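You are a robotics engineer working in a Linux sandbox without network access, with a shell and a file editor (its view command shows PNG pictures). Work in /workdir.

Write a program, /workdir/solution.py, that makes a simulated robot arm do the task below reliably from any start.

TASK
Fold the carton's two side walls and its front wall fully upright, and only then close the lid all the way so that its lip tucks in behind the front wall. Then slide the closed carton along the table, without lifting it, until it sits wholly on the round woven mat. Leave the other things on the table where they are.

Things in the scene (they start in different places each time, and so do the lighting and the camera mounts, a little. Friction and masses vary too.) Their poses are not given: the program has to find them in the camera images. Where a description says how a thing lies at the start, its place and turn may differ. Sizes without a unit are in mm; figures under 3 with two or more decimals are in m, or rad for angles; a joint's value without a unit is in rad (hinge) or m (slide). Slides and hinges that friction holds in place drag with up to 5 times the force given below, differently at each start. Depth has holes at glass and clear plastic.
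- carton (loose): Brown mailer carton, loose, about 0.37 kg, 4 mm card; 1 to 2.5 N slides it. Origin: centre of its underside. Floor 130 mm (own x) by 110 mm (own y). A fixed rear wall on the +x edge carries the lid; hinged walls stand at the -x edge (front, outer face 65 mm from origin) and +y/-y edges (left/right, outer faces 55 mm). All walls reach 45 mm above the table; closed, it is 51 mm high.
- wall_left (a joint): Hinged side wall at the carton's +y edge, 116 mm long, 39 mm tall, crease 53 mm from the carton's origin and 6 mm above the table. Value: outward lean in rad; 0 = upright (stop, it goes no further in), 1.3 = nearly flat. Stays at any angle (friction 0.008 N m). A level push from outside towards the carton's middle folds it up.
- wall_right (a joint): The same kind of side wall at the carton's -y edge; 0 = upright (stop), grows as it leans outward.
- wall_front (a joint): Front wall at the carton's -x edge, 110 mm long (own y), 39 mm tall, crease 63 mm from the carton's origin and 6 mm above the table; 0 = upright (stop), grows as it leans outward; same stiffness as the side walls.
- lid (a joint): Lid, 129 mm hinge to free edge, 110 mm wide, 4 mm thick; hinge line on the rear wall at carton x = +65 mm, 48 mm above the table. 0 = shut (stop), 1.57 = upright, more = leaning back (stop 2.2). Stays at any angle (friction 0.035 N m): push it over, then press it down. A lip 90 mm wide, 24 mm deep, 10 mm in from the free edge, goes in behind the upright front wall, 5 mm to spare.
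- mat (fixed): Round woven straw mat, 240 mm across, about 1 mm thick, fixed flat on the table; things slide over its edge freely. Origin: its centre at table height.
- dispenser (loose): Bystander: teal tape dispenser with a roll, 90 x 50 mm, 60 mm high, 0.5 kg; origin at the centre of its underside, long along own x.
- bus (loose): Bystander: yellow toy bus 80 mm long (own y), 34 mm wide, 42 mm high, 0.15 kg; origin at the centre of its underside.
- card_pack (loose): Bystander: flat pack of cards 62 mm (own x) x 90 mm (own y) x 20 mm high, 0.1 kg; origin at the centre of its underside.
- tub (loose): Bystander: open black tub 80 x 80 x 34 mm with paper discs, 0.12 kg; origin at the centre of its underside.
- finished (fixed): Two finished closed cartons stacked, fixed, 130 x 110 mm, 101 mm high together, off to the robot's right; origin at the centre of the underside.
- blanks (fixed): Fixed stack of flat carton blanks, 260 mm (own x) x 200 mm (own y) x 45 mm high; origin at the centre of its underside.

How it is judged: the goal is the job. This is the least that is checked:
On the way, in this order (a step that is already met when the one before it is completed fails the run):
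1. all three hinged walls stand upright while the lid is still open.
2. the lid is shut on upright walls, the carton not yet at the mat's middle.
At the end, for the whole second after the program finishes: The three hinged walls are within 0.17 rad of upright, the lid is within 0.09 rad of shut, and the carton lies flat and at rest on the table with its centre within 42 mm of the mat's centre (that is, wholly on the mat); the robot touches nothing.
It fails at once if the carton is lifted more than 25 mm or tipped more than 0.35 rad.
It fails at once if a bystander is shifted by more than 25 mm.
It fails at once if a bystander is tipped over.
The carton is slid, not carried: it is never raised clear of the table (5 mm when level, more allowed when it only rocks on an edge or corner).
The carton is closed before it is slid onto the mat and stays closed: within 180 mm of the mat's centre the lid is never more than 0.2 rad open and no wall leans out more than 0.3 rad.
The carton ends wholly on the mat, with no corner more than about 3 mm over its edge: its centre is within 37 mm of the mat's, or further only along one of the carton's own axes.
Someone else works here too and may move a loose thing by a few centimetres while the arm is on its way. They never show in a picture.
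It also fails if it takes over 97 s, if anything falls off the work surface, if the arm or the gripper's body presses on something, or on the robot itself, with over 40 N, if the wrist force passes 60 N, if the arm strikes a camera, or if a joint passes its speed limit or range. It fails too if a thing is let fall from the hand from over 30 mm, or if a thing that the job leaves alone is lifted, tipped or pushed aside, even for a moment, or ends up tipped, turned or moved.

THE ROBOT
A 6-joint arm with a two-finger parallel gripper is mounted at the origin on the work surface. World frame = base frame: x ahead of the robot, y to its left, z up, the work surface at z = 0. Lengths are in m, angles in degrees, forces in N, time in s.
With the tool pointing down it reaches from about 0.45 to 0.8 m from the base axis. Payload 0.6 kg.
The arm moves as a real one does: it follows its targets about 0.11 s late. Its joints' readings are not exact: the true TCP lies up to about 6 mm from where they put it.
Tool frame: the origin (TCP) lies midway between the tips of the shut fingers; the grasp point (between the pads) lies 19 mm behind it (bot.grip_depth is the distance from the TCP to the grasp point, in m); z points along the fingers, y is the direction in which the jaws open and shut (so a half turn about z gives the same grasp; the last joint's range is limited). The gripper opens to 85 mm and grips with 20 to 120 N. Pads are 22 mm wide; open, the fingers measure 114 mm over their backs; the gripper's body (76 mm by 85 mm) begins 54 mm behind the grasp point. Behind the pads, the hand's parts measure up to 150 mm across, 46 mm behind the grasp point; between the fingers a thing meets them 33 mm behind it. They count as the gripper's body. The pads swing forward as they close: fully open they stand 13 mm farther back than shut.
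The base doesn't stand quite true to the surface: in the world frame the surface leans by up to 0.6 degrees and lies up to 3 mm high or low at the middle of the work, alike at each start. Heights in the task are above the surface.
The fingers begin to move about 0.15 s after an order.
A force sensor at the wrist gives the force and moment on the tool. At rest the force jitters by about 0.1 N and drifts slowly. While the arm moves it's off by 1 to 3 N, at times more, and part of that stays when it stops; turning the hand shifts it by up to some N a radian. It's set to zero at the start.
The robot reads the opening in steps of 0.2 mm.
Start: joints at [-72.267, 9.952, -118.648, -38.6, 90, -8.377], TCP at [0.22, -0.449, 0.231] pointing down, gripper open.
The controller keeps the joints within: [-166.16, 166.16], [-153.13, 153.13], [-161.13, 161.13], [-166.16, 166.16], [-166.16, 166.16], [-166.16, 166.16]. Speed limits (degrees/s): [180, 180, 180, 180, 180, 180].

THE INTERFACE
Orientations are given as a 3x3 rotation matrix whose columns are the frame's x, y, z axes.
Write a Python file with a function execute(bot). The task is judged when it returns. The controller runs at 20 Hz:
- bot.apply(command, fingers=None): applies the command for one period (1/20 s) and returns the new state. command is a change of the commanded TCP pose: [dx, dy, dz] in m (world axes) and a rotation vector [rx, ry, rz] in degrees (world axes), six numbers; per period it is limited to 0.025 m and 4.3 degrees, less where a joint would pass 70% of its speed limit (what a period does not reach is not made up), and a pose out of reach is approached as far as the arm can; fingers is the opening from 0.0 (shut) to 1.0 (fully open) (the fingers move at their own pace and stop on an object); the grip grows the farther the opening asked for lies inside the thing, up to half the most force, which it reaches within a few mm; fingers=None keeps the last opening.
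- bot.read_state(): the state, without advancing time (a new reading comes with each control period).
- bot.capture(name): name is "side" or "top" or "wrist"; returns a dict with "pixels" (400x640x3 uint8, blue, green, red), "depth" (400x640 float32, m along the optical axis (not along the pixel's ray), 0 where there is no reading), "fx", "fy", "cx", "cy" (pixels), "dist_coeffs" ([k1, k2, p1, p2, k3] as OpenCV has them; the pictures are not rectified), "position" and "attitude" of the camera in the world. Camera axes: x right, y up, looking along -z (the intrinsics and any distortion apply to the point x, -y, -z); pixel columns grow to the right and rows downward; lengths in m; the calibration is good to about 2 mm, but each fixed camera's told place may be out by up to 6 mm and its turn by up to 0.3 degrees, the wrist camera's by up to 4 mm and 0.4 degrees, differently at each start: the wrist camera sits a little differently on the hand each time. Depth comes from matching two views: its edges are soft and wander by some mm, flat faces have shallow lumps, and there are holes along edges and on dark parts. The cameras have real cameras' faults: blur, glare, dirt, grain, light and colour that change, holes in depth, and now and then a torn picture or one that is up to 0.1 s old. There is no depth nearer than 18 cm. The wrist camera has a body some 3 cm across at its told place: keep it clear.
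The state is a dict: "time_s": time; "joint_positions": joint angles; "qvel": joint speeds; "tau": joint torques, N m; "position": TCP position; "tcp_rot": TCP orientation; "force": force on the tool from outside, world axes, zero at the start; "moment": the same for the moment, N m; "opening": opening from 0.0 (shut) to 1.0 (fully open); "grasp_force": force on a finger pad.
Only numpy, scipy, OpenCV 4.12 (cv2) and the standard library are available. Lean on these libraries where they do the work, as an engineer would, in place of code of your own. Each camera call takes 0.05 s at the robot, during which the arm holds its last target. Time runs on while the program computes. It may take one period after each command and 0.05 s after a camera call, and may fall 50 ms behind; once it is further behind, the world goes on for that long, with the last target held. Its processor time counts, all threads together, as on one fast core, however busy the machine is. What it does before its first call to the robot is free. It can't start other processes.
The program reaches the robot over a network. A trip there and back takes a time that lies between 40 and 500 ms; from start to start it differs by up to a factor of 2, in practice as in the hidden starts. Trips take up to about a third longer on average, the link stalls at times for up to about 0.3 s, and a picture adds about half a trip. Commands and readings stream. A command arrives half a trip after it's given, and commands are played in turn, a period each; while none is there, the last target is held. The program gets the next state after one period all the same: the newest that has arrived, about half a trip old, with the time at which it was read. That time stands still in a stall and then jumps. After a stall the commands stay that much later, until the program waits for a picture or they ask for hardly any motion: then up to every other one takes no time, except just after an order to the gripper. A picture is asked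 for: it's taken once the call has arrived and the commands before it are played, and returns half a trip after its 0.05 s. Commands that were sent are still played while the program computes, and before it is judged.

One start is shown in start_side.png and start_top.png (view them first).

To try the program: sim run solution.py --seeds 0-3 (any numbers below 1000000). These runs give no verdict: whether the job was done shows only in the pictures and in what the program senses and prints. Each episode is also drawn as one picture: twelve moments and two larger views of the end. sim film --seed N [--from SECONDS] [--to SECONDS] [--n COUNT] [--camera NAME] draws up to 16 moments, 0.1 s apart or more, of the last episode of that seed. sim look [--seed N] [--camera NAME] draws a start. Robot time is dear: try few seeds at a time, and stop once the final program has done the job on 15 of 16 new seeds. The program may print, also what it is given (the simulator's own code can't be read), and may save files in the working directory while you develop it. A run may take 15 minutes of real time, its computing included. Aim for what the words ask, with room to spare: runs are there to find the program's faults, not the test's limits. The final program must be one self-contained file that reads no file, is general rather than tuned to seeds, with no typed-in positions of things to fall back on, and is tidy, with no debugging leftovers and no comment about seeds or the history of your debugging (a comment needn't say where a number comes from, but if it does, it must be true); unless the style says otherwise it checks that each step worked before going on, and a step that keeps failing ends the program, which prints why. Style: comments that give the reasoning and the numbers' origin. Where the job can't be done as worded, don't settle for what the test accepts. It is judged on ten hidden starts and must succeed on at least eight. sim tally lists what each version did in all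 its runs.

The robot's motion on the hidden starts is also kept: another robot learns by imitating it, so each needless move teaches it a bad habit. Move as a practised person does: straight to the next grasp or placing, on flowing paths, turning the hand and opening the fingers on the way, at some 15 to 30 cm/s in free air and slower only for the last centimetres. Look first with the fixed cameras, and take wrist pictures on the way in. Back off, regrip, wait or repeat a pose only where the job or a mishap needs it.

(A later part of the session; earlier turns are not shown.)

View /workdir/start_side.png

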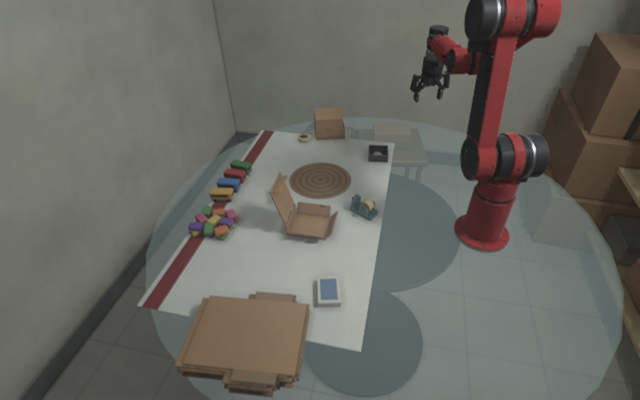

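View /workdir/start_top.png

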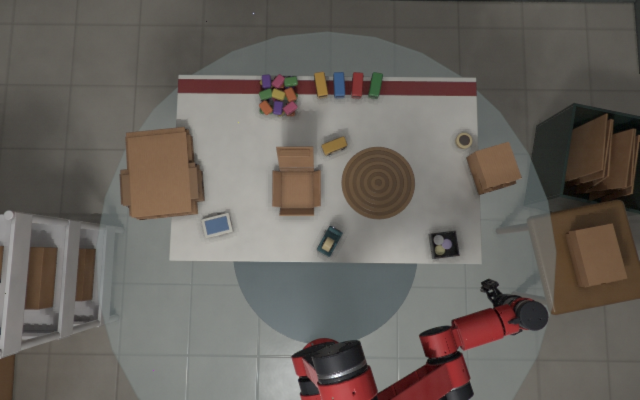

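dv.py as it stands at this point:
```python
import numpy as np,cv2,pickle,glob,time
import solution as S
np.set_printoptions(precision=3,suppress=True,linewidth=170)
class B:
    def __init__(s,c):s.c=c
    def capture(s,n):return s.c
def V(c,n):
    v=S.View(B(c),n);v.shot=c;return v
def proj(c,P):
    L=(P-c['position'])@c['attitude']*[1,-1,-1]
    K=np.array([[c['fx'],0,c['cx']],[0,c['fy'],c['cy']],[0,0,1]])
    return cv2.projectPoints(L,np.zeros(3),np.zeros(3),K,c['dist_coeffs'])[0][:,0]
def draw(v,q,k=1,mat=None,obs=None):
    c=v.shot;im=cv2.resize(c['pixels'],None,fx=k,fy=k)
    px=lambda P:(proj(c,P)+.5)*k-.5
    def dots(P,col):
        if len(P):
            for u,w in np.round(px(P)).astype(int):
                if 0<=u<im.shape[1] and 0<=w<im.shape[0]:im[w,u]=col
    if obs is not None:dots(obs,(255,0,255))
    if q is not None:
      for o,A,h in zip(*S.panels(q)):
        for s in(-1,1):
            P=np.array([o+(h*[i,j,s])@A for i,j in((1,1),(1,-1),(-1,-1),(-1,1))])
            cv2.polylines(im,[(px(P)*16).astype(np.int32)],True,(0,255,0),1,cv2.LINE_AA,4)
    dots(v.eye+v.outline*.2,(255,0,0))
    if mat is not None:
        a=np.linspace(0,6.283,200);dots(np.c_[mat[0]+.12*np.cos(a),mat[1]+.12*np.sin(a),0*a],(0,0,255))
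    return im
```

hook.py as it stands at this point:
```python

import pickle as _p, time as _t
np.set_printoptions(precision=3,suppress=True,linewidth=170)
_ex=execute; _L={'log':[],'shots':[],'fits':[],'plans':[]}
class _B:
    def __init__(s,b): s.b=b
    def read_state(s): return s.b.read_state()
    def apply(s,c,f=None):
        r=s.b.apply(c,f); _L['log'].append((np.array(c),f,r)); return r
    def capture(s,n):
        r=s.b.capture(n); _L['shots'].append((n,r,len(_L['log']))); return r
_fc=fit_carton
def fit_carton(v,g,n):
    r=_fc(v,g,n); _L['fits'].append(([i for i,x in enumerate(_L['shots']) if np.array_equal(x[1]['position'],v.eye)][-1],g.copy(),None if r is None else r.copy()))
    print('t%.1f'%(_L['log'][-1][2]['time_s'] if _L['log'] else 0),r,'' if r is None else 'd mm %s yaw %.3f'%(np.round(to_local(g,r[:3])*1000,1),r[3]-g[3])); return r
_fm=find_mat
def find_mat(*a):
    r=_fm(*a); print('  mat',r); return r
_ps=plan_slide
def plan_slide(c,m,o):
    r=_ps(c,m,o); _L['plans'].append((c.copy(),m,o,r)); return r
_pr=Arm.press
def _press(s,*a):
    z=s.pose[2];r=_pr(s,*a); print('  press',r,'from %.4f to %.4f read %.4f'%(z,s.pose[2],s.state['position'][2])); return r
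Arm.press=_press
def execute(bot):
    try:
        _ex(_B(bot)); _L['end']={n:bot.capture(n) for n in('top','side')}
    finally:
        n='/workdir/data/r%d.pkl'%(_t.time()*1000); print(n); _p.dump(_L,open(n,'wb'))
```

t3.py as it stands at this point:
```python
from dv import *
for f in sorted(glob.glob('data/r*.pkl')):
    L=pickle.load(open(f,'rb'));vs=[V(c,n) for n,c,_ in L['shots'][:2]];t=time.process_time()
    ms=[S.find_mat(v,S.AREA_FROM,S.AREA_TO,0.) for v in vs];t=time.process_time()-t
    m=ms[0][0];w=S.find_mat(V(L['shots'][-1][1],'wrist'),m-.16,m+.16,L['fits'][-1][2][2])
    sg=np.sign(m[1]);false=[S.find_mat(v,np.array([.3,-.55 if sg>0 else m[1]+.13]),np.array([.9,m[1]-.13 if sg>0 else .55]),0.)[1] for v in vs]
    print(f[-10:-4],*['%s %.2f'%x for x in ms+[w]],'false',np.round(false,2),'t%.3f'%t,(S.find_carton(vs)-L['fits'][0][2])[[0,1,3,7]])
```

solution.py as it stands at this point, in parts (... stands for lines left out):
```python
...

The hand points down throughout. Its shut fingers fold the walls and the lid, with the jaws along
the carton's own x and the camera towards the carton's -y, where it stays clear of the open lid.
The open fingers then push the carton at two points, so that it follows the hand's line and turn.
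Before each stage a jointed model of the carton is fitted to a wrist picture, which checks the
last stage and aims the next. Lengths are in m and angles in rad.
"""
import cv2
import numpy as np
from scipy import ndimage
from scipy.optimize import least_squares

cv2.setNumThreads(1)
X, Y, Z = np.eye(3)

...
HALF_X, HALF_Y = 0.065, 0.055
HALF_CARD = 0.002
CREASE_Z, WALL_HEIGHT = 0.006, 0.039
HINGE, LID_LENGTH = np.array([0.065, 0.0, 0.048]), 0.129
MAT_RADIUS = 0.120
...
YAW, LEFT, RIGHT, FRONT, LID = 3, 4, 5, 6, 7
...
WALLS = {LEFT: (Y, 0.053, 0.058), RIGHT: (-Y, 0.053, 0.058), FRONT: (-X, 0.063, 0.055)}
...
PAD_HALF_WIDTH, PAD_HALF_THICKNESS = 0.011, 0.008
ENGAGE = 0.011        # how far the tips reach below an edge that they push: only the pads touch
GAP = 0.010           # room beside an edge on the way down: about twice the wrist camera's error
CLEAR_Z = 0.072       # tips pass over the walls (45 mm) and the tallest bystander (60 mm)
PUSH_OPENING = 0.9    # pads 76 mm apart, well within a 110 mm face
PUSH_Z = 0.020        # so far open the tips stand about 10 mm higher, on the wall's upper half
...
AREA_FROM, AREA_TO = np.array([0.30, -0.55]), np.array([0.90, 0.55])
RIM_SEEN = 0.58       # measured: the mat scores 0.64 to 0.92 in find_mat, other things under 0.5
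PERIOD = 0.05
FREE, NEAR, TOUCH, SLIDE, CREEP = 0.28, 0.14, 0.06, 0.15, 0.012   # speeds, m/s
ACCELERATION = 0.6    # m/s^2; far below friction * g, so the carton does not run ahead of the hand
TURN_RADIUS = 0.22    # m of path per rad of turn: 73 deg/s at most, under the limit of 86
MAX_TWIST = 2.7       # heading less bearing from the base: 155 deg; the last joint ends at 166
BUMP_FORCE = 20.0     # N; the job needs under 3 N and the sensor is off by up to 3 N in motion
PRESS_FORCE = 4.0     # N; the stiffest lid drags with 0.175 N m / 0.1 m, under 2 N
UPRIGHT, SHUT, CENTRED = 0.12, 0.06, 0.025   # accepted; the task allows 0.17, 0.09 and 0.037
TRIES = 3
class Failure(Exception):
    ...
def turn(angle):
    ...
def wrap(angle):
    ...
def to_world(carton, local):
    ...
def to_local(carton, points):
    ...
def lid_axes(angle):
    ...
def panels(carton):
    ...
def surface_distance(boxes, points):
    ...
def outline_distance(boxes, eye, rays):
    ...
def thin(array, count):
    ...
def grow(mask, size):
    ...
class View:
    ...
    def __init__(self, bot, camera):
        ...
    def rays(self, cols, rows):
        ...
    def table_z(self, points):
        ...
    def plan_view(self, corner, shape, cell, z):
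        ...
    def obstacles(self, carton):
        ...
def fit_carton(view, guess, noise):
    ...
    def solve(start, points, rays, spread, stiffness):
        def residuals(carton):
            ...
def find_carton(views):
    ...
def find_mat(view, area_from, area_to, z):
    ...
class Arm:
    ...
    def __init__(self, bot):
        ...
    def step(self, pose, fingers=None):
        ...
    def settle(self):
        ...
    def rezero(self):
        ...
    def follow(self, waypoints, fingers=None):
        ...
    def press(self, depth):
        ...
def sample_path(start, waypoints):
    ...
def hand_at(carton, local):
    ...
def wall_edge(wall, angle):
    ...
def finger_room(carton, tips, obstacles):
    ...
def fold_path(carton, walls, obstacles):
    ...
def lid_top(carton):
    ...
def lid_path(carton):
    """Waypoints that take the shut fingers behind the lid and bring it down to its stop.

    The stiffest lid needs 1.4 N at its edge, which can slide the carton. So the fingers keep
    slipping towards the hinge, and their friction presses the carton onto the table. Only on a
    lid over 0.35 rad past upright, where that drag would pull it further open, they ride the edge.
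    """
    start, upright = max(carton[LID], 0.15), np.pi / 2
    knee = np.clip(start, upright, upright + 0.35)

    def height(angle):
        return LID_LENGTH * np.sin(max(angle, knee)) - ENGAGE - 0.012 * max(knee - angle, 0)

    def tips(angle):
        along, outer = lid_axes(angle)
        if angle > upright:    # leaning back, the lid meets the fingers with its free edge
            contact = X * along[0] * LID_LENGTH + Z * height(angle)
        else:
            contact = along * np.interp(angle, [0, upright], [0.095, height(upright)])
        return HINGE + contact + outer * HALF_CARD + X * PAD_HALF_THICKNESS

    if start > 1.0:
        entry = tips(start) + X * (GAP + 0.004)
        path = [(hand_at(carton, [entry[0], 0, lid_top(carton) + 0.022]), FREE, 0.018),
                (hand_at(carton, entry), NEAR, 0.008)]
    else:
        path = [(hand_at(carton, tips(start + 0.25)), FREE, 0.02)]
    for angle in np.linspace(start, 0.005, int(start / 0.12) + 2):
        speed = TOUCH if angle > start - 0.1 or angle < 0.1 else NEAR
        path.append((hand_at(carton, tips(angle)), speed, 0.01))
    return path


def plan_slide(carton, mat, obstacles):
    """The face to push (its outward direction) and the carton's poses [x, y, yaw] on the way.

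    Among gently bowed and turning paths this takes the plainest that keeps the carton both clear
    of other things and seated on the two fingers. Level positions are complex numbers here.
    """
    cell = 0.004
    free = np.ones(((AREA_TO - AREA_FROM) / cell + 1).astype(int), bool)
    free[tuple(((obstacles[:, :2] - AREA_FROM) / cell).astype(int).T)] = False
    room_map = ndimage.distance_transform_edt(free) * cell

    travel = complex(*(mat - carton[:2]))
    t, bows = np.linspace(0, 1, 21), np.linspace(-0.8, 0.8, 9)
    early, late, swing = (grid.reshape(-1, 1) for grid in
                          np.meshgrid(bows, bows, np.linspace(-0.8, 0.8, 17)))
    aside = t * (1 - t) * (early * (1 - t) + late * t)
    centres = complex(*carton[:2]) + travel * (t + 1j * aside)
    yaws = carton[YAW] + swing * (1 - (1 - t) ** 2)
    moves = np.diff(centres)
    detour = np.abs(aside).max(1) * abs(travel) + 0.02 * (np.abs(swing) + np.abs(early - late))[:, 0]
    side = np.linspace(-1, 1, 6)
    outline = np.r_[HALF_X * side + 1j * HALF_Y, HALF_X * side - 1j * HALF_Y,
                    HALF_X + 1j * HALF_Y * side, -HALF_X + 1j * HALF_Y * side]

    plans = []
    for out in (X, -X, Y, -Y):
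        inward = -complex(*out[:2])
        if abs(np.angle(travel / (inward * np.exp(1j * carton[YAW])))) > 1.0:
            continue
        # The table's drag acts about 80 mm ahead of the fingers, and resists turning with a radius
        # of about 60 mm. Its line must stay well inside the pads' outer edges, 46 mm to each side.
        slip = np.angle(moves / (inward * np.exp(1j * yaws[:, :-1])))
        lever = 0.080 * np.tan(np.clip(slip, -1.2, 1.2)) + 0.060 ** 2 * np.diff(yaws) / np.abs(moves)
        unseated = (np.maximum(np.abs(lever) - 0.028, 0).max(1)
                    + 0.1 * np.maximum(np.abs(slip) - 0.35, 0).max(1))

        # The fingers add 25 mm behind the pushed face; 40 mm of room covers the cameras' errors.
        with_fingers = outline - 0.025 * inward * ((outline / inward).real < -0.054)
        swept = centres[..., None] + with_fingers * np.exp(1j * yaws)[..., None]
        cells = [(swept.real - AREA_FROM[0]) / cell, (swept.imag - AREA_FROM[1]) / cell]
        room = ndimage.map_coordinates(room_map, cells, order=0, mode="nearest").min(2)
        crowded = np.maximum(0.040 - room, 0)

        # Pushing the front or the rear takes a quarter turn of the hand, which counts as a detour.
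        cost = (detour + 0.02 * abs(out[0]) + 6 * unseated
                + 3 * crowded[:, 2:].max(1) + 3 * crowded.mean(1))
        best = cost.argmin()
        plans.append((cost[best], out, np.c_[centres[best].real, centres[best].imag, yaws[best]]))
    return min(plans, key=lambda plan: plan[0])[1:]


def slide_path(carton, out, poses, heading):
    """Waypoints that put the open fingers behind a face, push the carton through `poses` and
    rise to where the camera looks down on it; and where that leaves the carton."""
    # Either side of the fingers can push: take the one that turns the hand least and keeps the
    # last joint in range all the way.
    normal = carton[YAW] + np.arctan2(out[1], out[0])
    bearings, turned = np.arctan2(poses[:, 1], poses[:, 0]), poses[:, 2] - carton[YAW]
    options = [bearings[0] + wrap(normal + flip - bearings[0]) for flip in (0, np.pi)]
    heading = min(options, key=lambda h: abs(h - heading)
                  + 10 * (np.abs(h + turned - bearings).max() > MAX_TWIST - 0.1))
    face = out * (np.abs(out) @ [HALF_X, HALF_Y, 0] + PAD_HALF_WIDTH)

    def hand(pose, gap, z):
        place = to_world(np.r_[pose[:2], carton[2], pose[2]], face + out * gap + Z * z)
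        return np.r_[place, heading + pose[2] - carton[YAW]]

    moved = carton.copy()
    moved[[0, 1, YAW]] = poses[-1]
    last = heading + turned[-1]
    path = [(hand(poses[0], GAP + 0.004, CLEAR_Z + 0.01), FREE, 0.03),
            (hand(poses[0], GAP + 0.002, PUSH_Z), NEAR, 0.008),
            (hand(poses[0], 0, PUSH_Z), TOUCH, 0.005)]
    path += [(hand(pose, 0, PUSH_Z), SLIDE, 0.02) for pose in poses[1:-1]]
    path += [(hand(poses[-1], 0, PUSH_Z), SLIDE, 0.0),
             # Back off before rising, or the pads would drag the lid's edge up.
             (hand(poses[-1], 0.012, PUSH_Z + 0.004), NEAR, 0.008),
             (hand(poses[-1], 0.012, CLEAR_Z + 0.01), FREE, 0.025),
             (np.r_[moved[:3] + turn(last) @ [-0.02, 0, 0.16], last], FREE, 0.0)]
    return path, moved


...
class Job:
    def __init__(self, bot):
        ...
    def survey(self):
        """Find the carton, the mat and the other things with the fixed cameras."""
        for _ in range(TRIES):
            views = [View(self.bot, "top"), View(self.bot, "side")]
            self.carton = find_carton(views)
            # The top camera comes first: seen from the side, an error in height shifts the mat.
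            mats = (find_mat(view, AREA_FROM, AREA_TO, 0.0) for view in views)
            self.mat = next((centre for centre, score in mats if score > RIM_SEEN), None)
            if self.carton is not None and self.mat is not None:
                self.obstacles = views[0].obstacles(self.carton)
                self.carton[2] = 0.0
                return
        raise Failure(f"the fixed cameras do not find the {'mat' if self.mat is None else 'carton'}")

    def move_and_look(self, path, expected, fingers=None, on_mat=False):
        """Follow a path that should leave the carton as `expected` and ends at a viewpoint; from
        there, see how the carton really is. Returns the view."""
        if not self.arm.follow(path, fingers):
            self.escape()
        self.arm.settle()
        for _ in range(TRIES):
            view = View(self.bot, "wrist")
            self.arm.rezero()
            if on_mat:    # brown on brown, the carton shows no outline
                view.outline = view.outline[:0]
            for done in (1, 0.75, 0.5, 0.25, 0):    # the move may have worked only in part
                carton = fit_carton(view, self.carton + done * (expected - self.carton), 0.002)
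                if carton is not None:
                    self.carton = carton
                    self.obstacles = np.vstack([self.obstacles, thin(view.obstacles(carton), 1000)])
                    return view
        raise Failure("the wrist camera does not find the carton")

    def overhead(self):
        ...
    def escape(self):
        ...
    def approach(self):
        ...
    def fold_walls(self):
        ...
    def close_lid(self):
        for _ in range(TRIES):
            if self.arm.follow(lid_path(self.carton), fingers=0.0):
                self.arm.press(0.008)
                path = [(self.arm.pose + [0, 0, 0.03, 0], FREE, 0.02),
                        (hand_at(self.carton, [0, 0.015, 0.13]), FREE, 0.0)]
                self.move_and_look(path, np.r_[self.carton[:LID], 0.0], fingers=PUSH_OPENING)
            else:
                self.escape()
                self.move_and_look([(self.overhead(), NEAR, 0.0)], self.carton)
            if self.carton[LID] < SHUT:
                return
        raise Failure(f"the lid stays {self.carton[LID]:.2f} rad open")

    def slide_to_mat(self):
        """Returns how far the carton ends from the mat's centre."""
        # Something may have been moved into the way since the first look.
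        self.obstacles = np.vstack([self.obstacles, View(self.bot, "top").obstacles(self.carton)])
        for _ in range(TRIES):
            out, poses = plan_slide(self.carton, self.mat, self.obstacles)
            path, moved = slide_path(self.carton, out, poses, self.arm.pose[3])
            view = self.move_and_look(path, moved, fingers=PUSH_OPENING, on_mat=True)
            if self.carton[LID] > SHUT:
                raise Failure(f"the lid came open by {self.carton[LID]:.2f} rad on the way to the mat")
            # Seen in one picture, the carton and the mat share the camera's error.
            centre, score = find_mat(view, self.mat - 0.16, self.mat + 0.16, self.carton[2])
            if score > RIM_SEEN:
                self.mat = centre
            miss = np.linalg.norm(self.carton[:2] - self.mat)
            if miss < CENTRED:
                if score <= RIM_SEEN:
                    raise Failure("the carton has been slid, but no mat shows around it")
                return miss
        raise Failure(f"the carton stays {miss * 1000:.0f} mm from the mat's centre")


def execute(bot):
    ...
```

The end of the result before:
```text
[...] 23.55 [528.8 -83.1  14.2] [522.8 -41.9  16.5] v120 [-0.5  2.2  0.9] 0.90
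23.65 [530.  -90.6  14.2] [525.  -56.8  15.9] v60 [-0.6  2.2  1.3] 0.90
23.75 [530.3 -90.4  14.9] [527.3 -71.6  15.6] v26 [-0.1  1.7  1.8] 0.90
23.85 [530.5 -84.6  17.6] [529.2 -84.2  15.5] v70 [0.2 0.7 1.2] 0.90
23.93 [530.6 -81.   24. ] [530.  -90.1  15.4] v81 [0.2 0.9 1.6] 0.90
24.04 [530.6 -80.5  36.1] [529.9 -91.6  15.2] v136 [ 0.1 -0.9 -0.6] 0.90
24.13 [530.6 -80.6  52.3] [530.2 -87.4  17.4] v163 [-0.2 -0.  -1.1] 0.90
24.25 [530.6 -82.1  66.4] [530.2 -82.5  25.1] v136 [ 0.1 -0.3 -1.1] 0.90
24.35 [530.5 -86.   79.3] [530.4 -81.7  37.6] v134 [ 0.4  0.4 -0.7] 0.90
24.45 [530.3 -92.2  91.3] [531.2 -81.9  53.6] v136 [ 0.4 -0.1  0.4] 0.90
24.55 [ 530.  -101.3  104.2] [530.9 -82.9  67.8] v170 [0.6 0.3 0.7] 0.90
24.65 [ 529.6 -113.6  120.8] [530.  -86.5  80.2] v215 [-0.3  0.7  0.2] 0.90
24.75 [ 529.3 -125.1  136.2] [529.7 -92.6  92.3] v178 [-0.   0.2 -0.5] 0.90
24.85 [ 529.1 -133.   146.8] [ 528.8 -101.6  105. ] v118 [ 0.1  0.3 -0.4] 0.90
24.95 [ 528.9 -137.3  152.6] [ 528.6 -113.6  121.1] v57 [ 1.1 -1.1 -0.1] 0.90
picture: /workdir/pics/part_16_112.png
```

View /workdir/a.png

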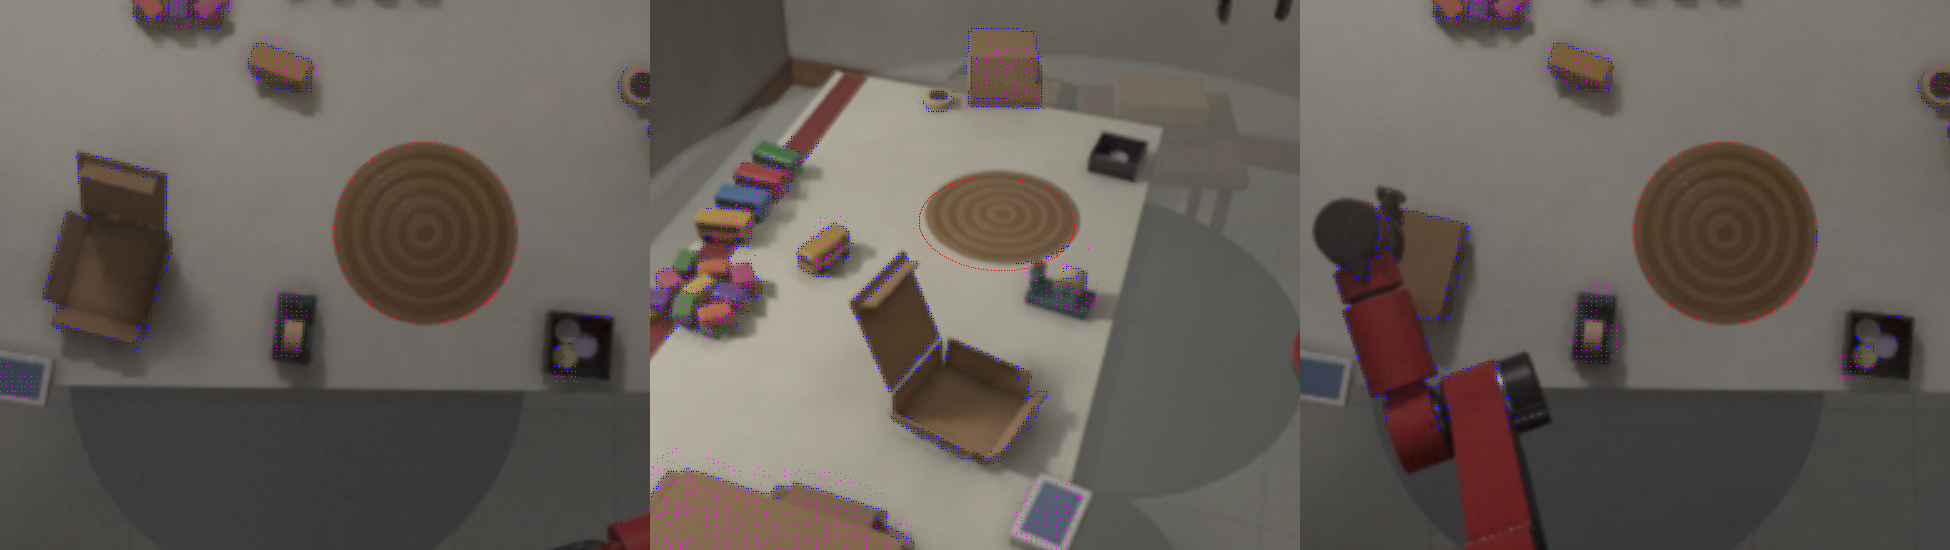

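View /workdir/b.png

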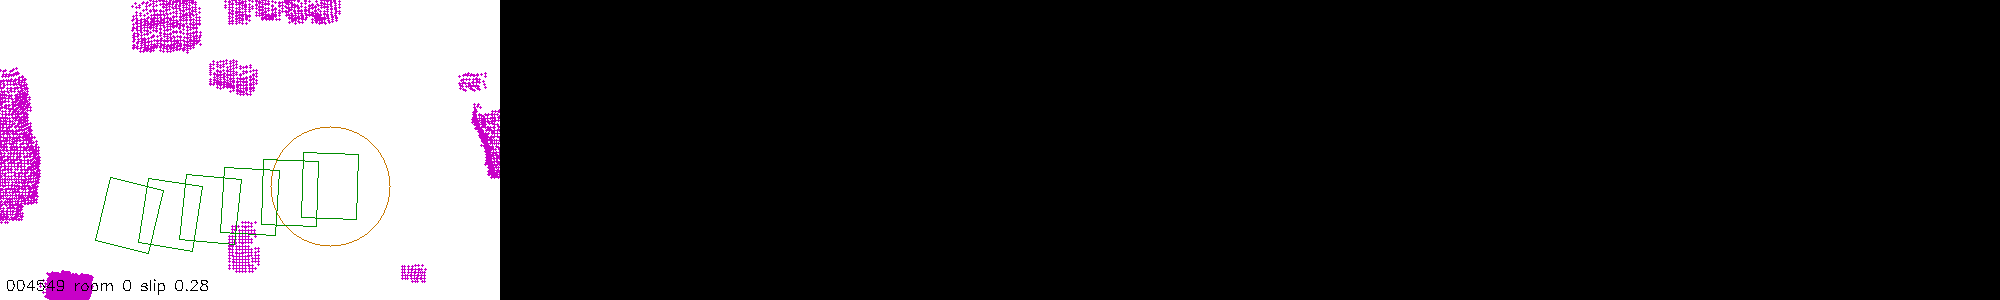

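```bash
cd /workdir; cp solution.py v1.py; python3 - <<'E'
s=open('solution.py').read()
def rep(a,b):
    global s
    assert s.count(a)==1,a
    s=s.replace(a,b)
def between(a,b,new):
    global s
    i=s.index(a);j=s.index(b,i);s=s[:i]+new+s[j:]
between("def plan_slide(","def slide_path(",'''class SlidePlanner:
    """Finds pushes that keep the carton clear of other things and seated on the two fingers.

    Level positions are complex numbers here, and costs are in metres of detour.
    """
    CELL = 0.004
    FACES = (X, -X, Y, -Y)
    # Room kept from other things. The top camera, which sees them, can be out by 6 mm and
    # 0.3 degrees at 1.65 m, so by 15 mm, and the arm by 6 mm.
    WANTED_ROOM, NEEDED_ROOM = 0.040, 0.021

    def __init__(self, mat, obstacles):
        self.mat = complex(*mat)
        # Something low in the middle of the mat is only a lump in the depth.
        real = (np.linalg.norm(obstacles[:, :2] - mat, axis=1) > 0.095) | (obstacles[:, 2] > 0.025)
        free = np.ones(((AREA_TO - AREA_FROM) / self.CELL + 1).astype(int), bool)
        free[tuple(((obstacles[real, :2] - AREA_FROM) / self.CELL).astype(int).T)] = False
        self.room_map = ndimage.distance_transform_edt(free) * self.CELL
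        side = np.linspace(-1, 1, 8)
        self.outline = np.r_[HALF_X * side + 1j * HALF_Y, HALF_X * side - 1j * HALF_Y,
                             HALF_X + 1j * HALF_Y * side, -HALF_X + 1j * HALF_Y * side]

    def room(self, centres, yaws, shape):
        """Distance from other things to a shape (carton frame) at each of the poses."""
        swept = centres[..., None] + shape * np.exp(1j * yaws)[..., None]
        cells = [(swept.real - AREA_FROM[0]) / self.CELL, (swept.imag - AREA_FROM[1]) / self.CELL]
        return ndimage.map_coordinates(self.room_map, cells, order=0, mode="nearest").min(-1)

    def best_push(self, out, centres, yaws, detour):
        """The cheapest of some paths (rows) that push the face `out`: cost, face and poses."""
        # The table's drag acts about 80 mm ahead of the fingers, and resists turning with a radius
        # of about 60 mm. Its line must stay well inside the pads' outer edges, 46 mm to each side.
        inward, moves = -complex(*out[:2]), np.diff(centres)
        slip = np.angle(moves / (inward * np.exp(1j * yaws[:, :-1])))
        lever = 0.080 * np.tan(np.clip(slip, -1.2, 1.2)) + 0.060 ** 2 * np.diff(yaws) / np.abs(moves)
        lever, slip = np.abs(lever).max(1), np.abs(slip).max(1)
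        seated = (lever < 0.035) & (slip < 0.42)
        if not seated.any():
            return np.inf, out, None
        centres, yaws, moves = centres[seated], yaws[seated], moves[seated]

        # The fingers reach 25 mm behind the pushed face, and a gap more as they come down.
        depth = np.abs(out) @ [HALF_X, HALF_Y, 0]
        fingers = inward * (-depth - 0.025 + 1j * np.array([-0.053, -0.035, 0.035, 0.053]))
        room = self.room(centres, yaws, np.r_[self.outline, fingers])
        room[:, 0] = np.minimum(room[:, 0], self.room(centres[0, 0], yaws[0, 0], fingers - inward * GAP))
        # A carton that starts close to something need only gain room as it goes.
        travelled = np.c_[np.zeros(len(moves)), np.cumsum(np.abs(moves), axis=1)]
        possible = max(self.room(centres[0, 0], yaws[0, 0], self.outline), 0.012) + 0.1 * travelled
        wanting = np.maximum(np.minimum(self.WANTED_ROOM, possible) - room, 0)
        lacking = np.maximum(np.minimum(self.NEEDED_ROOM, possible) - room, 0)

        # Pushing the front or the rear takes a quarter turn of the hand, which counts as a detour.
        cost = (detour[seated] + 0.02 * abs(out[0]) + 6 * np.maximum(lever[seated] - 0.028, 0)
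                + 3 * (wanting.max(1) + wanting.mean(1)) + 30 * lacking.max(1))
        cost[room[:, 3:].min(1) < self.CELL] = np.inf
        best = cost.argmin()
        return cost[best], out, np.c_[centres[best].real, centres[best].imag, yaws[best]]

    def direct(self, start, yaw):
        """The best single push to the mat's centre, among gently bowed and turning paths."""
        travel = self.mat - start
        t, bows = np.linspace(0, 1, 21), np.linspace(-0.8, 0.8, 9)
        early, late, swing = (grid.reshape(-1, 1) for grid in
                              np.meshgrid(bows, bows, np.linspace(-0.8, 0.8, 17)))
        aside = t * (1 - t) * (early * (1 - t) + late * t)
        centres = start + travel * (t + 1j * aside)
        yaws = yaw + swing * (1 - (1 - t) ** 2)
        detour = np.abs(aside).max(1) * abs(travel) + 0.02 * (np.abs(swing) + np.abs(early - late))[:, 0]
        behind = [out for out in self.FACES
                  if abs(np.angle(-travel / (complex(*out[:2]) * np.exp(1j * yaw)))) < 1.1]
        return min((self.best_push(out, centres, yaws, detour) for out in behind), key=lambda p: p[0])

    def next_push(self, carton):
        """The face to push (its outward direction) and the carton's poses [x, y, yaw] on the way.

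        Where the direct way is blocked or tight, this is a short, straight push that clears it.
        """
        start, yaw = complex(*carton[:2]), carton[YAW]
        cost, out, poses = self.direct(start, yaw)
        second_push = 0.15    # what setting the hand down once more is worth
        t = np.linspace(0, 1, 9)[None]
        for length, face, slip in itertools.product((0.02, 0.05, 0.08, 0.11), self.FACES, (0, -0.3, 0.3)):
            step = -complex(*face[:2]) * length * np.exp(1j * (yaw + slip))
            detour = second_push + 0.5 * (length + abs(self.mat - start - step) - abs(self.mat - start))
            if detour < cost:
                first, _, aside = self.best_push(face, start + step * t, yaw + 0 * t, np.array([detour]))
                if first < cost and (total := first + self.direct(start + step, yaw)[0]) < cost:
                    cost, out, poses = total, face, aside
        if np.isinf(cost):
            raise Failure("other things block the carton's way to the mat")
        return out, poses


''')
rep("import cv2\nimport numpy","import itertools\n\nimport cv2\nimport numpy")
rep('''        for _ in range(TRIES):
            out, poses = plan_slide(self.carton, self.mat, self.obstacles)
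''','''        for _ in range(TRIES + 1):    # one push may only clear the way
            out, poses = SlidePlanner(self.mat, self.obstacles).next_push(self.carton)
''')
rep("            view = self.move_and_look(path, moved, fingers=PUSH_OPENING, on_mat=True)\n",
"""            on_mat = np.linalg.norm(moved[:2] - self.mat) < MAT_RADIUS
            view = self.move_and_look(path, moved, PUSH_OPENING, on_mat)
""")
rep("    for angle in np.linspace(start, 0.005, int","    # The path ends 3 mm short of the stop, as the wrist camera's heights scatter by about that.\n    for angle in np.linspace(start, 0.03, int")
rep("bring it down to its stop.","bring it down nearly to its stop.")
rep("self.arm.press(0.008)","self.arm.press(0.012)")
open('solution.py','w').write(s)
s=open('hook.py').read()
between("_ps=plan_slide","_pr=",'''_si=SlidePlanner.__init__;_sn=SlidePlanner.next_push
def _i(s,m,o): _si(s,m,o); s._m,s._o=m,o
def _nx(s,c):
    r=_sn(s,c); _L['plans'].append((c.copy(),s._m,s._o,r)); print('  push',r[0],r[1][-1]); return r
SlidePlanner.__init__=_i;SlidePlanner.next_push=_nx
''');open('hook.py','w').write(s)
E
cat > mc.py <<'E'
from dv import *
import sys
rng=np.random.default_rng(int(sys.argv[1]))
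def rect(c,h,a,z):
    g=np.stack(np.meshgrid(np.arange(-h[0]-.004,h[0]+.0041,.004),np.arange(-h[1]-.004,h[1]+.0041,.004)),-1).reshape(-1,2)
    return np.c_[g@S.turn(a)[:2,:2].T+c,np.full(len(g),z)]
def room(o,p):return np.linalg.norm(np.maximum(abs((o-[*p[:2],0])@S.turn(p[2]))[:,:2]-[.065,.055],0),axis=1).min()
def run(c,m,o):
    im=np.full((300,500,3),255,np.uint8);px=lambda p:np.c_[250-p[...,1].ravel()*500,(.9-p[...,0].ravel())*500].astype(np.int32)
    for u in px(o):cv2.circle(im,tuple(u),1,(200,0,200),-1)
    cv2.circle(im,tuple(px(m)[0]),60,(0,120,200));c=c.copy();rm=1;tt=0;r0=room(o,c[[0,1,3]])
    for n in range(1,6):
        t=time.process_time()
        try:out,P=S.SlidePlanner(m,o).next_push(c)
        except S.Failure:n=9;break
        tt=max(tt,time.process_time()-t)
        for k,p in enumerate(P):
            rm=min(rm,room(o,p));B=np.array([[.065,.055,0],[.065,-.055,0],[-.065,-.055,0],[-.065,.055,0]])@S.turn(p[2]).T+[*p[:2],0]
            if k%4==0:cv2.polylines(im,[px(B)],True,[(0,140,0),(255,0,0),(0,0,255)][(n-1)%3])
        c[[0,1,3]]=P[-1]
        if np.linalg.norm(c[:2]-m)<.01:break
        c[[0,1,3]]+=rng.normal(0,[.002,.002,.02])
    cv2.putText(im,'n%d room %.0f (%.0f) t%.2f'%(n,rm*1e3,r0*1e3,tt),(5,290),0,.6,(0,0,0));return n,rm,r0,tt,im
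ims=[]
for f in sorted(glob.glob('data/r*.pkl'))[8:]:
    L=pickle.load(open(f,'rb'));c,m,o,_=L['plans'][0]
    if '372335' in f:continue
    r=run(c,m,o);print(f[-10:-4],r[0],np.round(r[1:4],3))
ims.append(r[4]);R=[]
while len(R)<250:
    sg=rng.choice([-1,1]);y=sg*rng.uniform(.08,.27);r=rng.uniform(.47,.67);c=np.r_[np.sqrt(r*r-y*y),y,0,rng.uniform(-.4,.4)-.25*sg*rng.random(),0,0,0,0]
    m=np.array([rng.uniform(.52,.58),-sg*rng.uniform(.13,.21)])
    o=np.vstack([rect([rng.uniform(.36,.42),rng.uniform(-.04,.04)],(.045,.025),rng.uniform(-.5,.5),.06),rect([rng.uniform(.69,.76),rng.uniform(-.04,.04)],(.017,.04),rng.uniform(-.5,.5),.04),
      *[rect([rng.uniform(.36,.42),k*rng.uniform(.27,.38)],(.04,.04),rng.uniform(-.5,.5),.03) for k in(-1,1)]])
    if room(o,c[[0,1,3]])<.03 or np.linalg.norm(o[:,:2]-m,axis=1).min()<.115:continue
    r=run(c,m,o);R.append(r[:4])
    if (r[0]>2 or r[1]<.02 or(r[0]==2 and len(ims)<6)) and len(ims)<16:ims.append(r[4])
R=np.array(R);print(np.bincount(R[:,0].astype(int)),np.percentile(R[:,1],[0,1,5,20,50]),R[:,3].max())
ims+=[ims[0]*0]*(-len(ims)%4)
cv2.imwrite('b.png',np.vstack([np.hstack(ims[i:i+4]) for i in range(0,len(ims),4)]))
E
OMP_NUM_THREADS=1 python3 mc.py 0; python3 - <<'E'
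from dv import *
L=pickle.load(open('data/r1799218952121.pkl','rb'));r=[]
for k in(2,3):
    i,g,q=L['fits'][k];v=V(L['shots'][i][1],'wrist')
    r.append(np.vstack([cv2.resize(v.shot['pixels'],None,fx=4,fy=4,interpolation=cv2.INTER_CUBIC)[280:560,600:1600],draw(v,q,4)[280:560,600:1600]]))
cv2.imwrite('a.png',np.hstack(r))
E
```

View /workdir/b.png

View /workdir/a.png

```text
372773 1 [0.027 0.082 0.012]
373537 1 [0.053 0.101 0.011]
373680 1 [0.046 0.046 0.008]
387085 1 [0.033 0.055 0.009]
387868 2 [0.019 0.019 0.075]
387915 1 [0.024 0.024 0.009]
389261 2 [0.026 0.05  0.068]
672649 2 [0.033 0.091 0.137]
704165 1 [0.018 0.018 0.007]
705741 2 [0.042 0.048 0.074]
952121 1 [0.018 0.086 0.006]
971251 1 [0.017 0.081 0.043]
004549 2 [0.037 0.071 0.171]
[  0 203  47] [0.017 0.018 0.023 0.032 0.038] 0.20305638399999992
```

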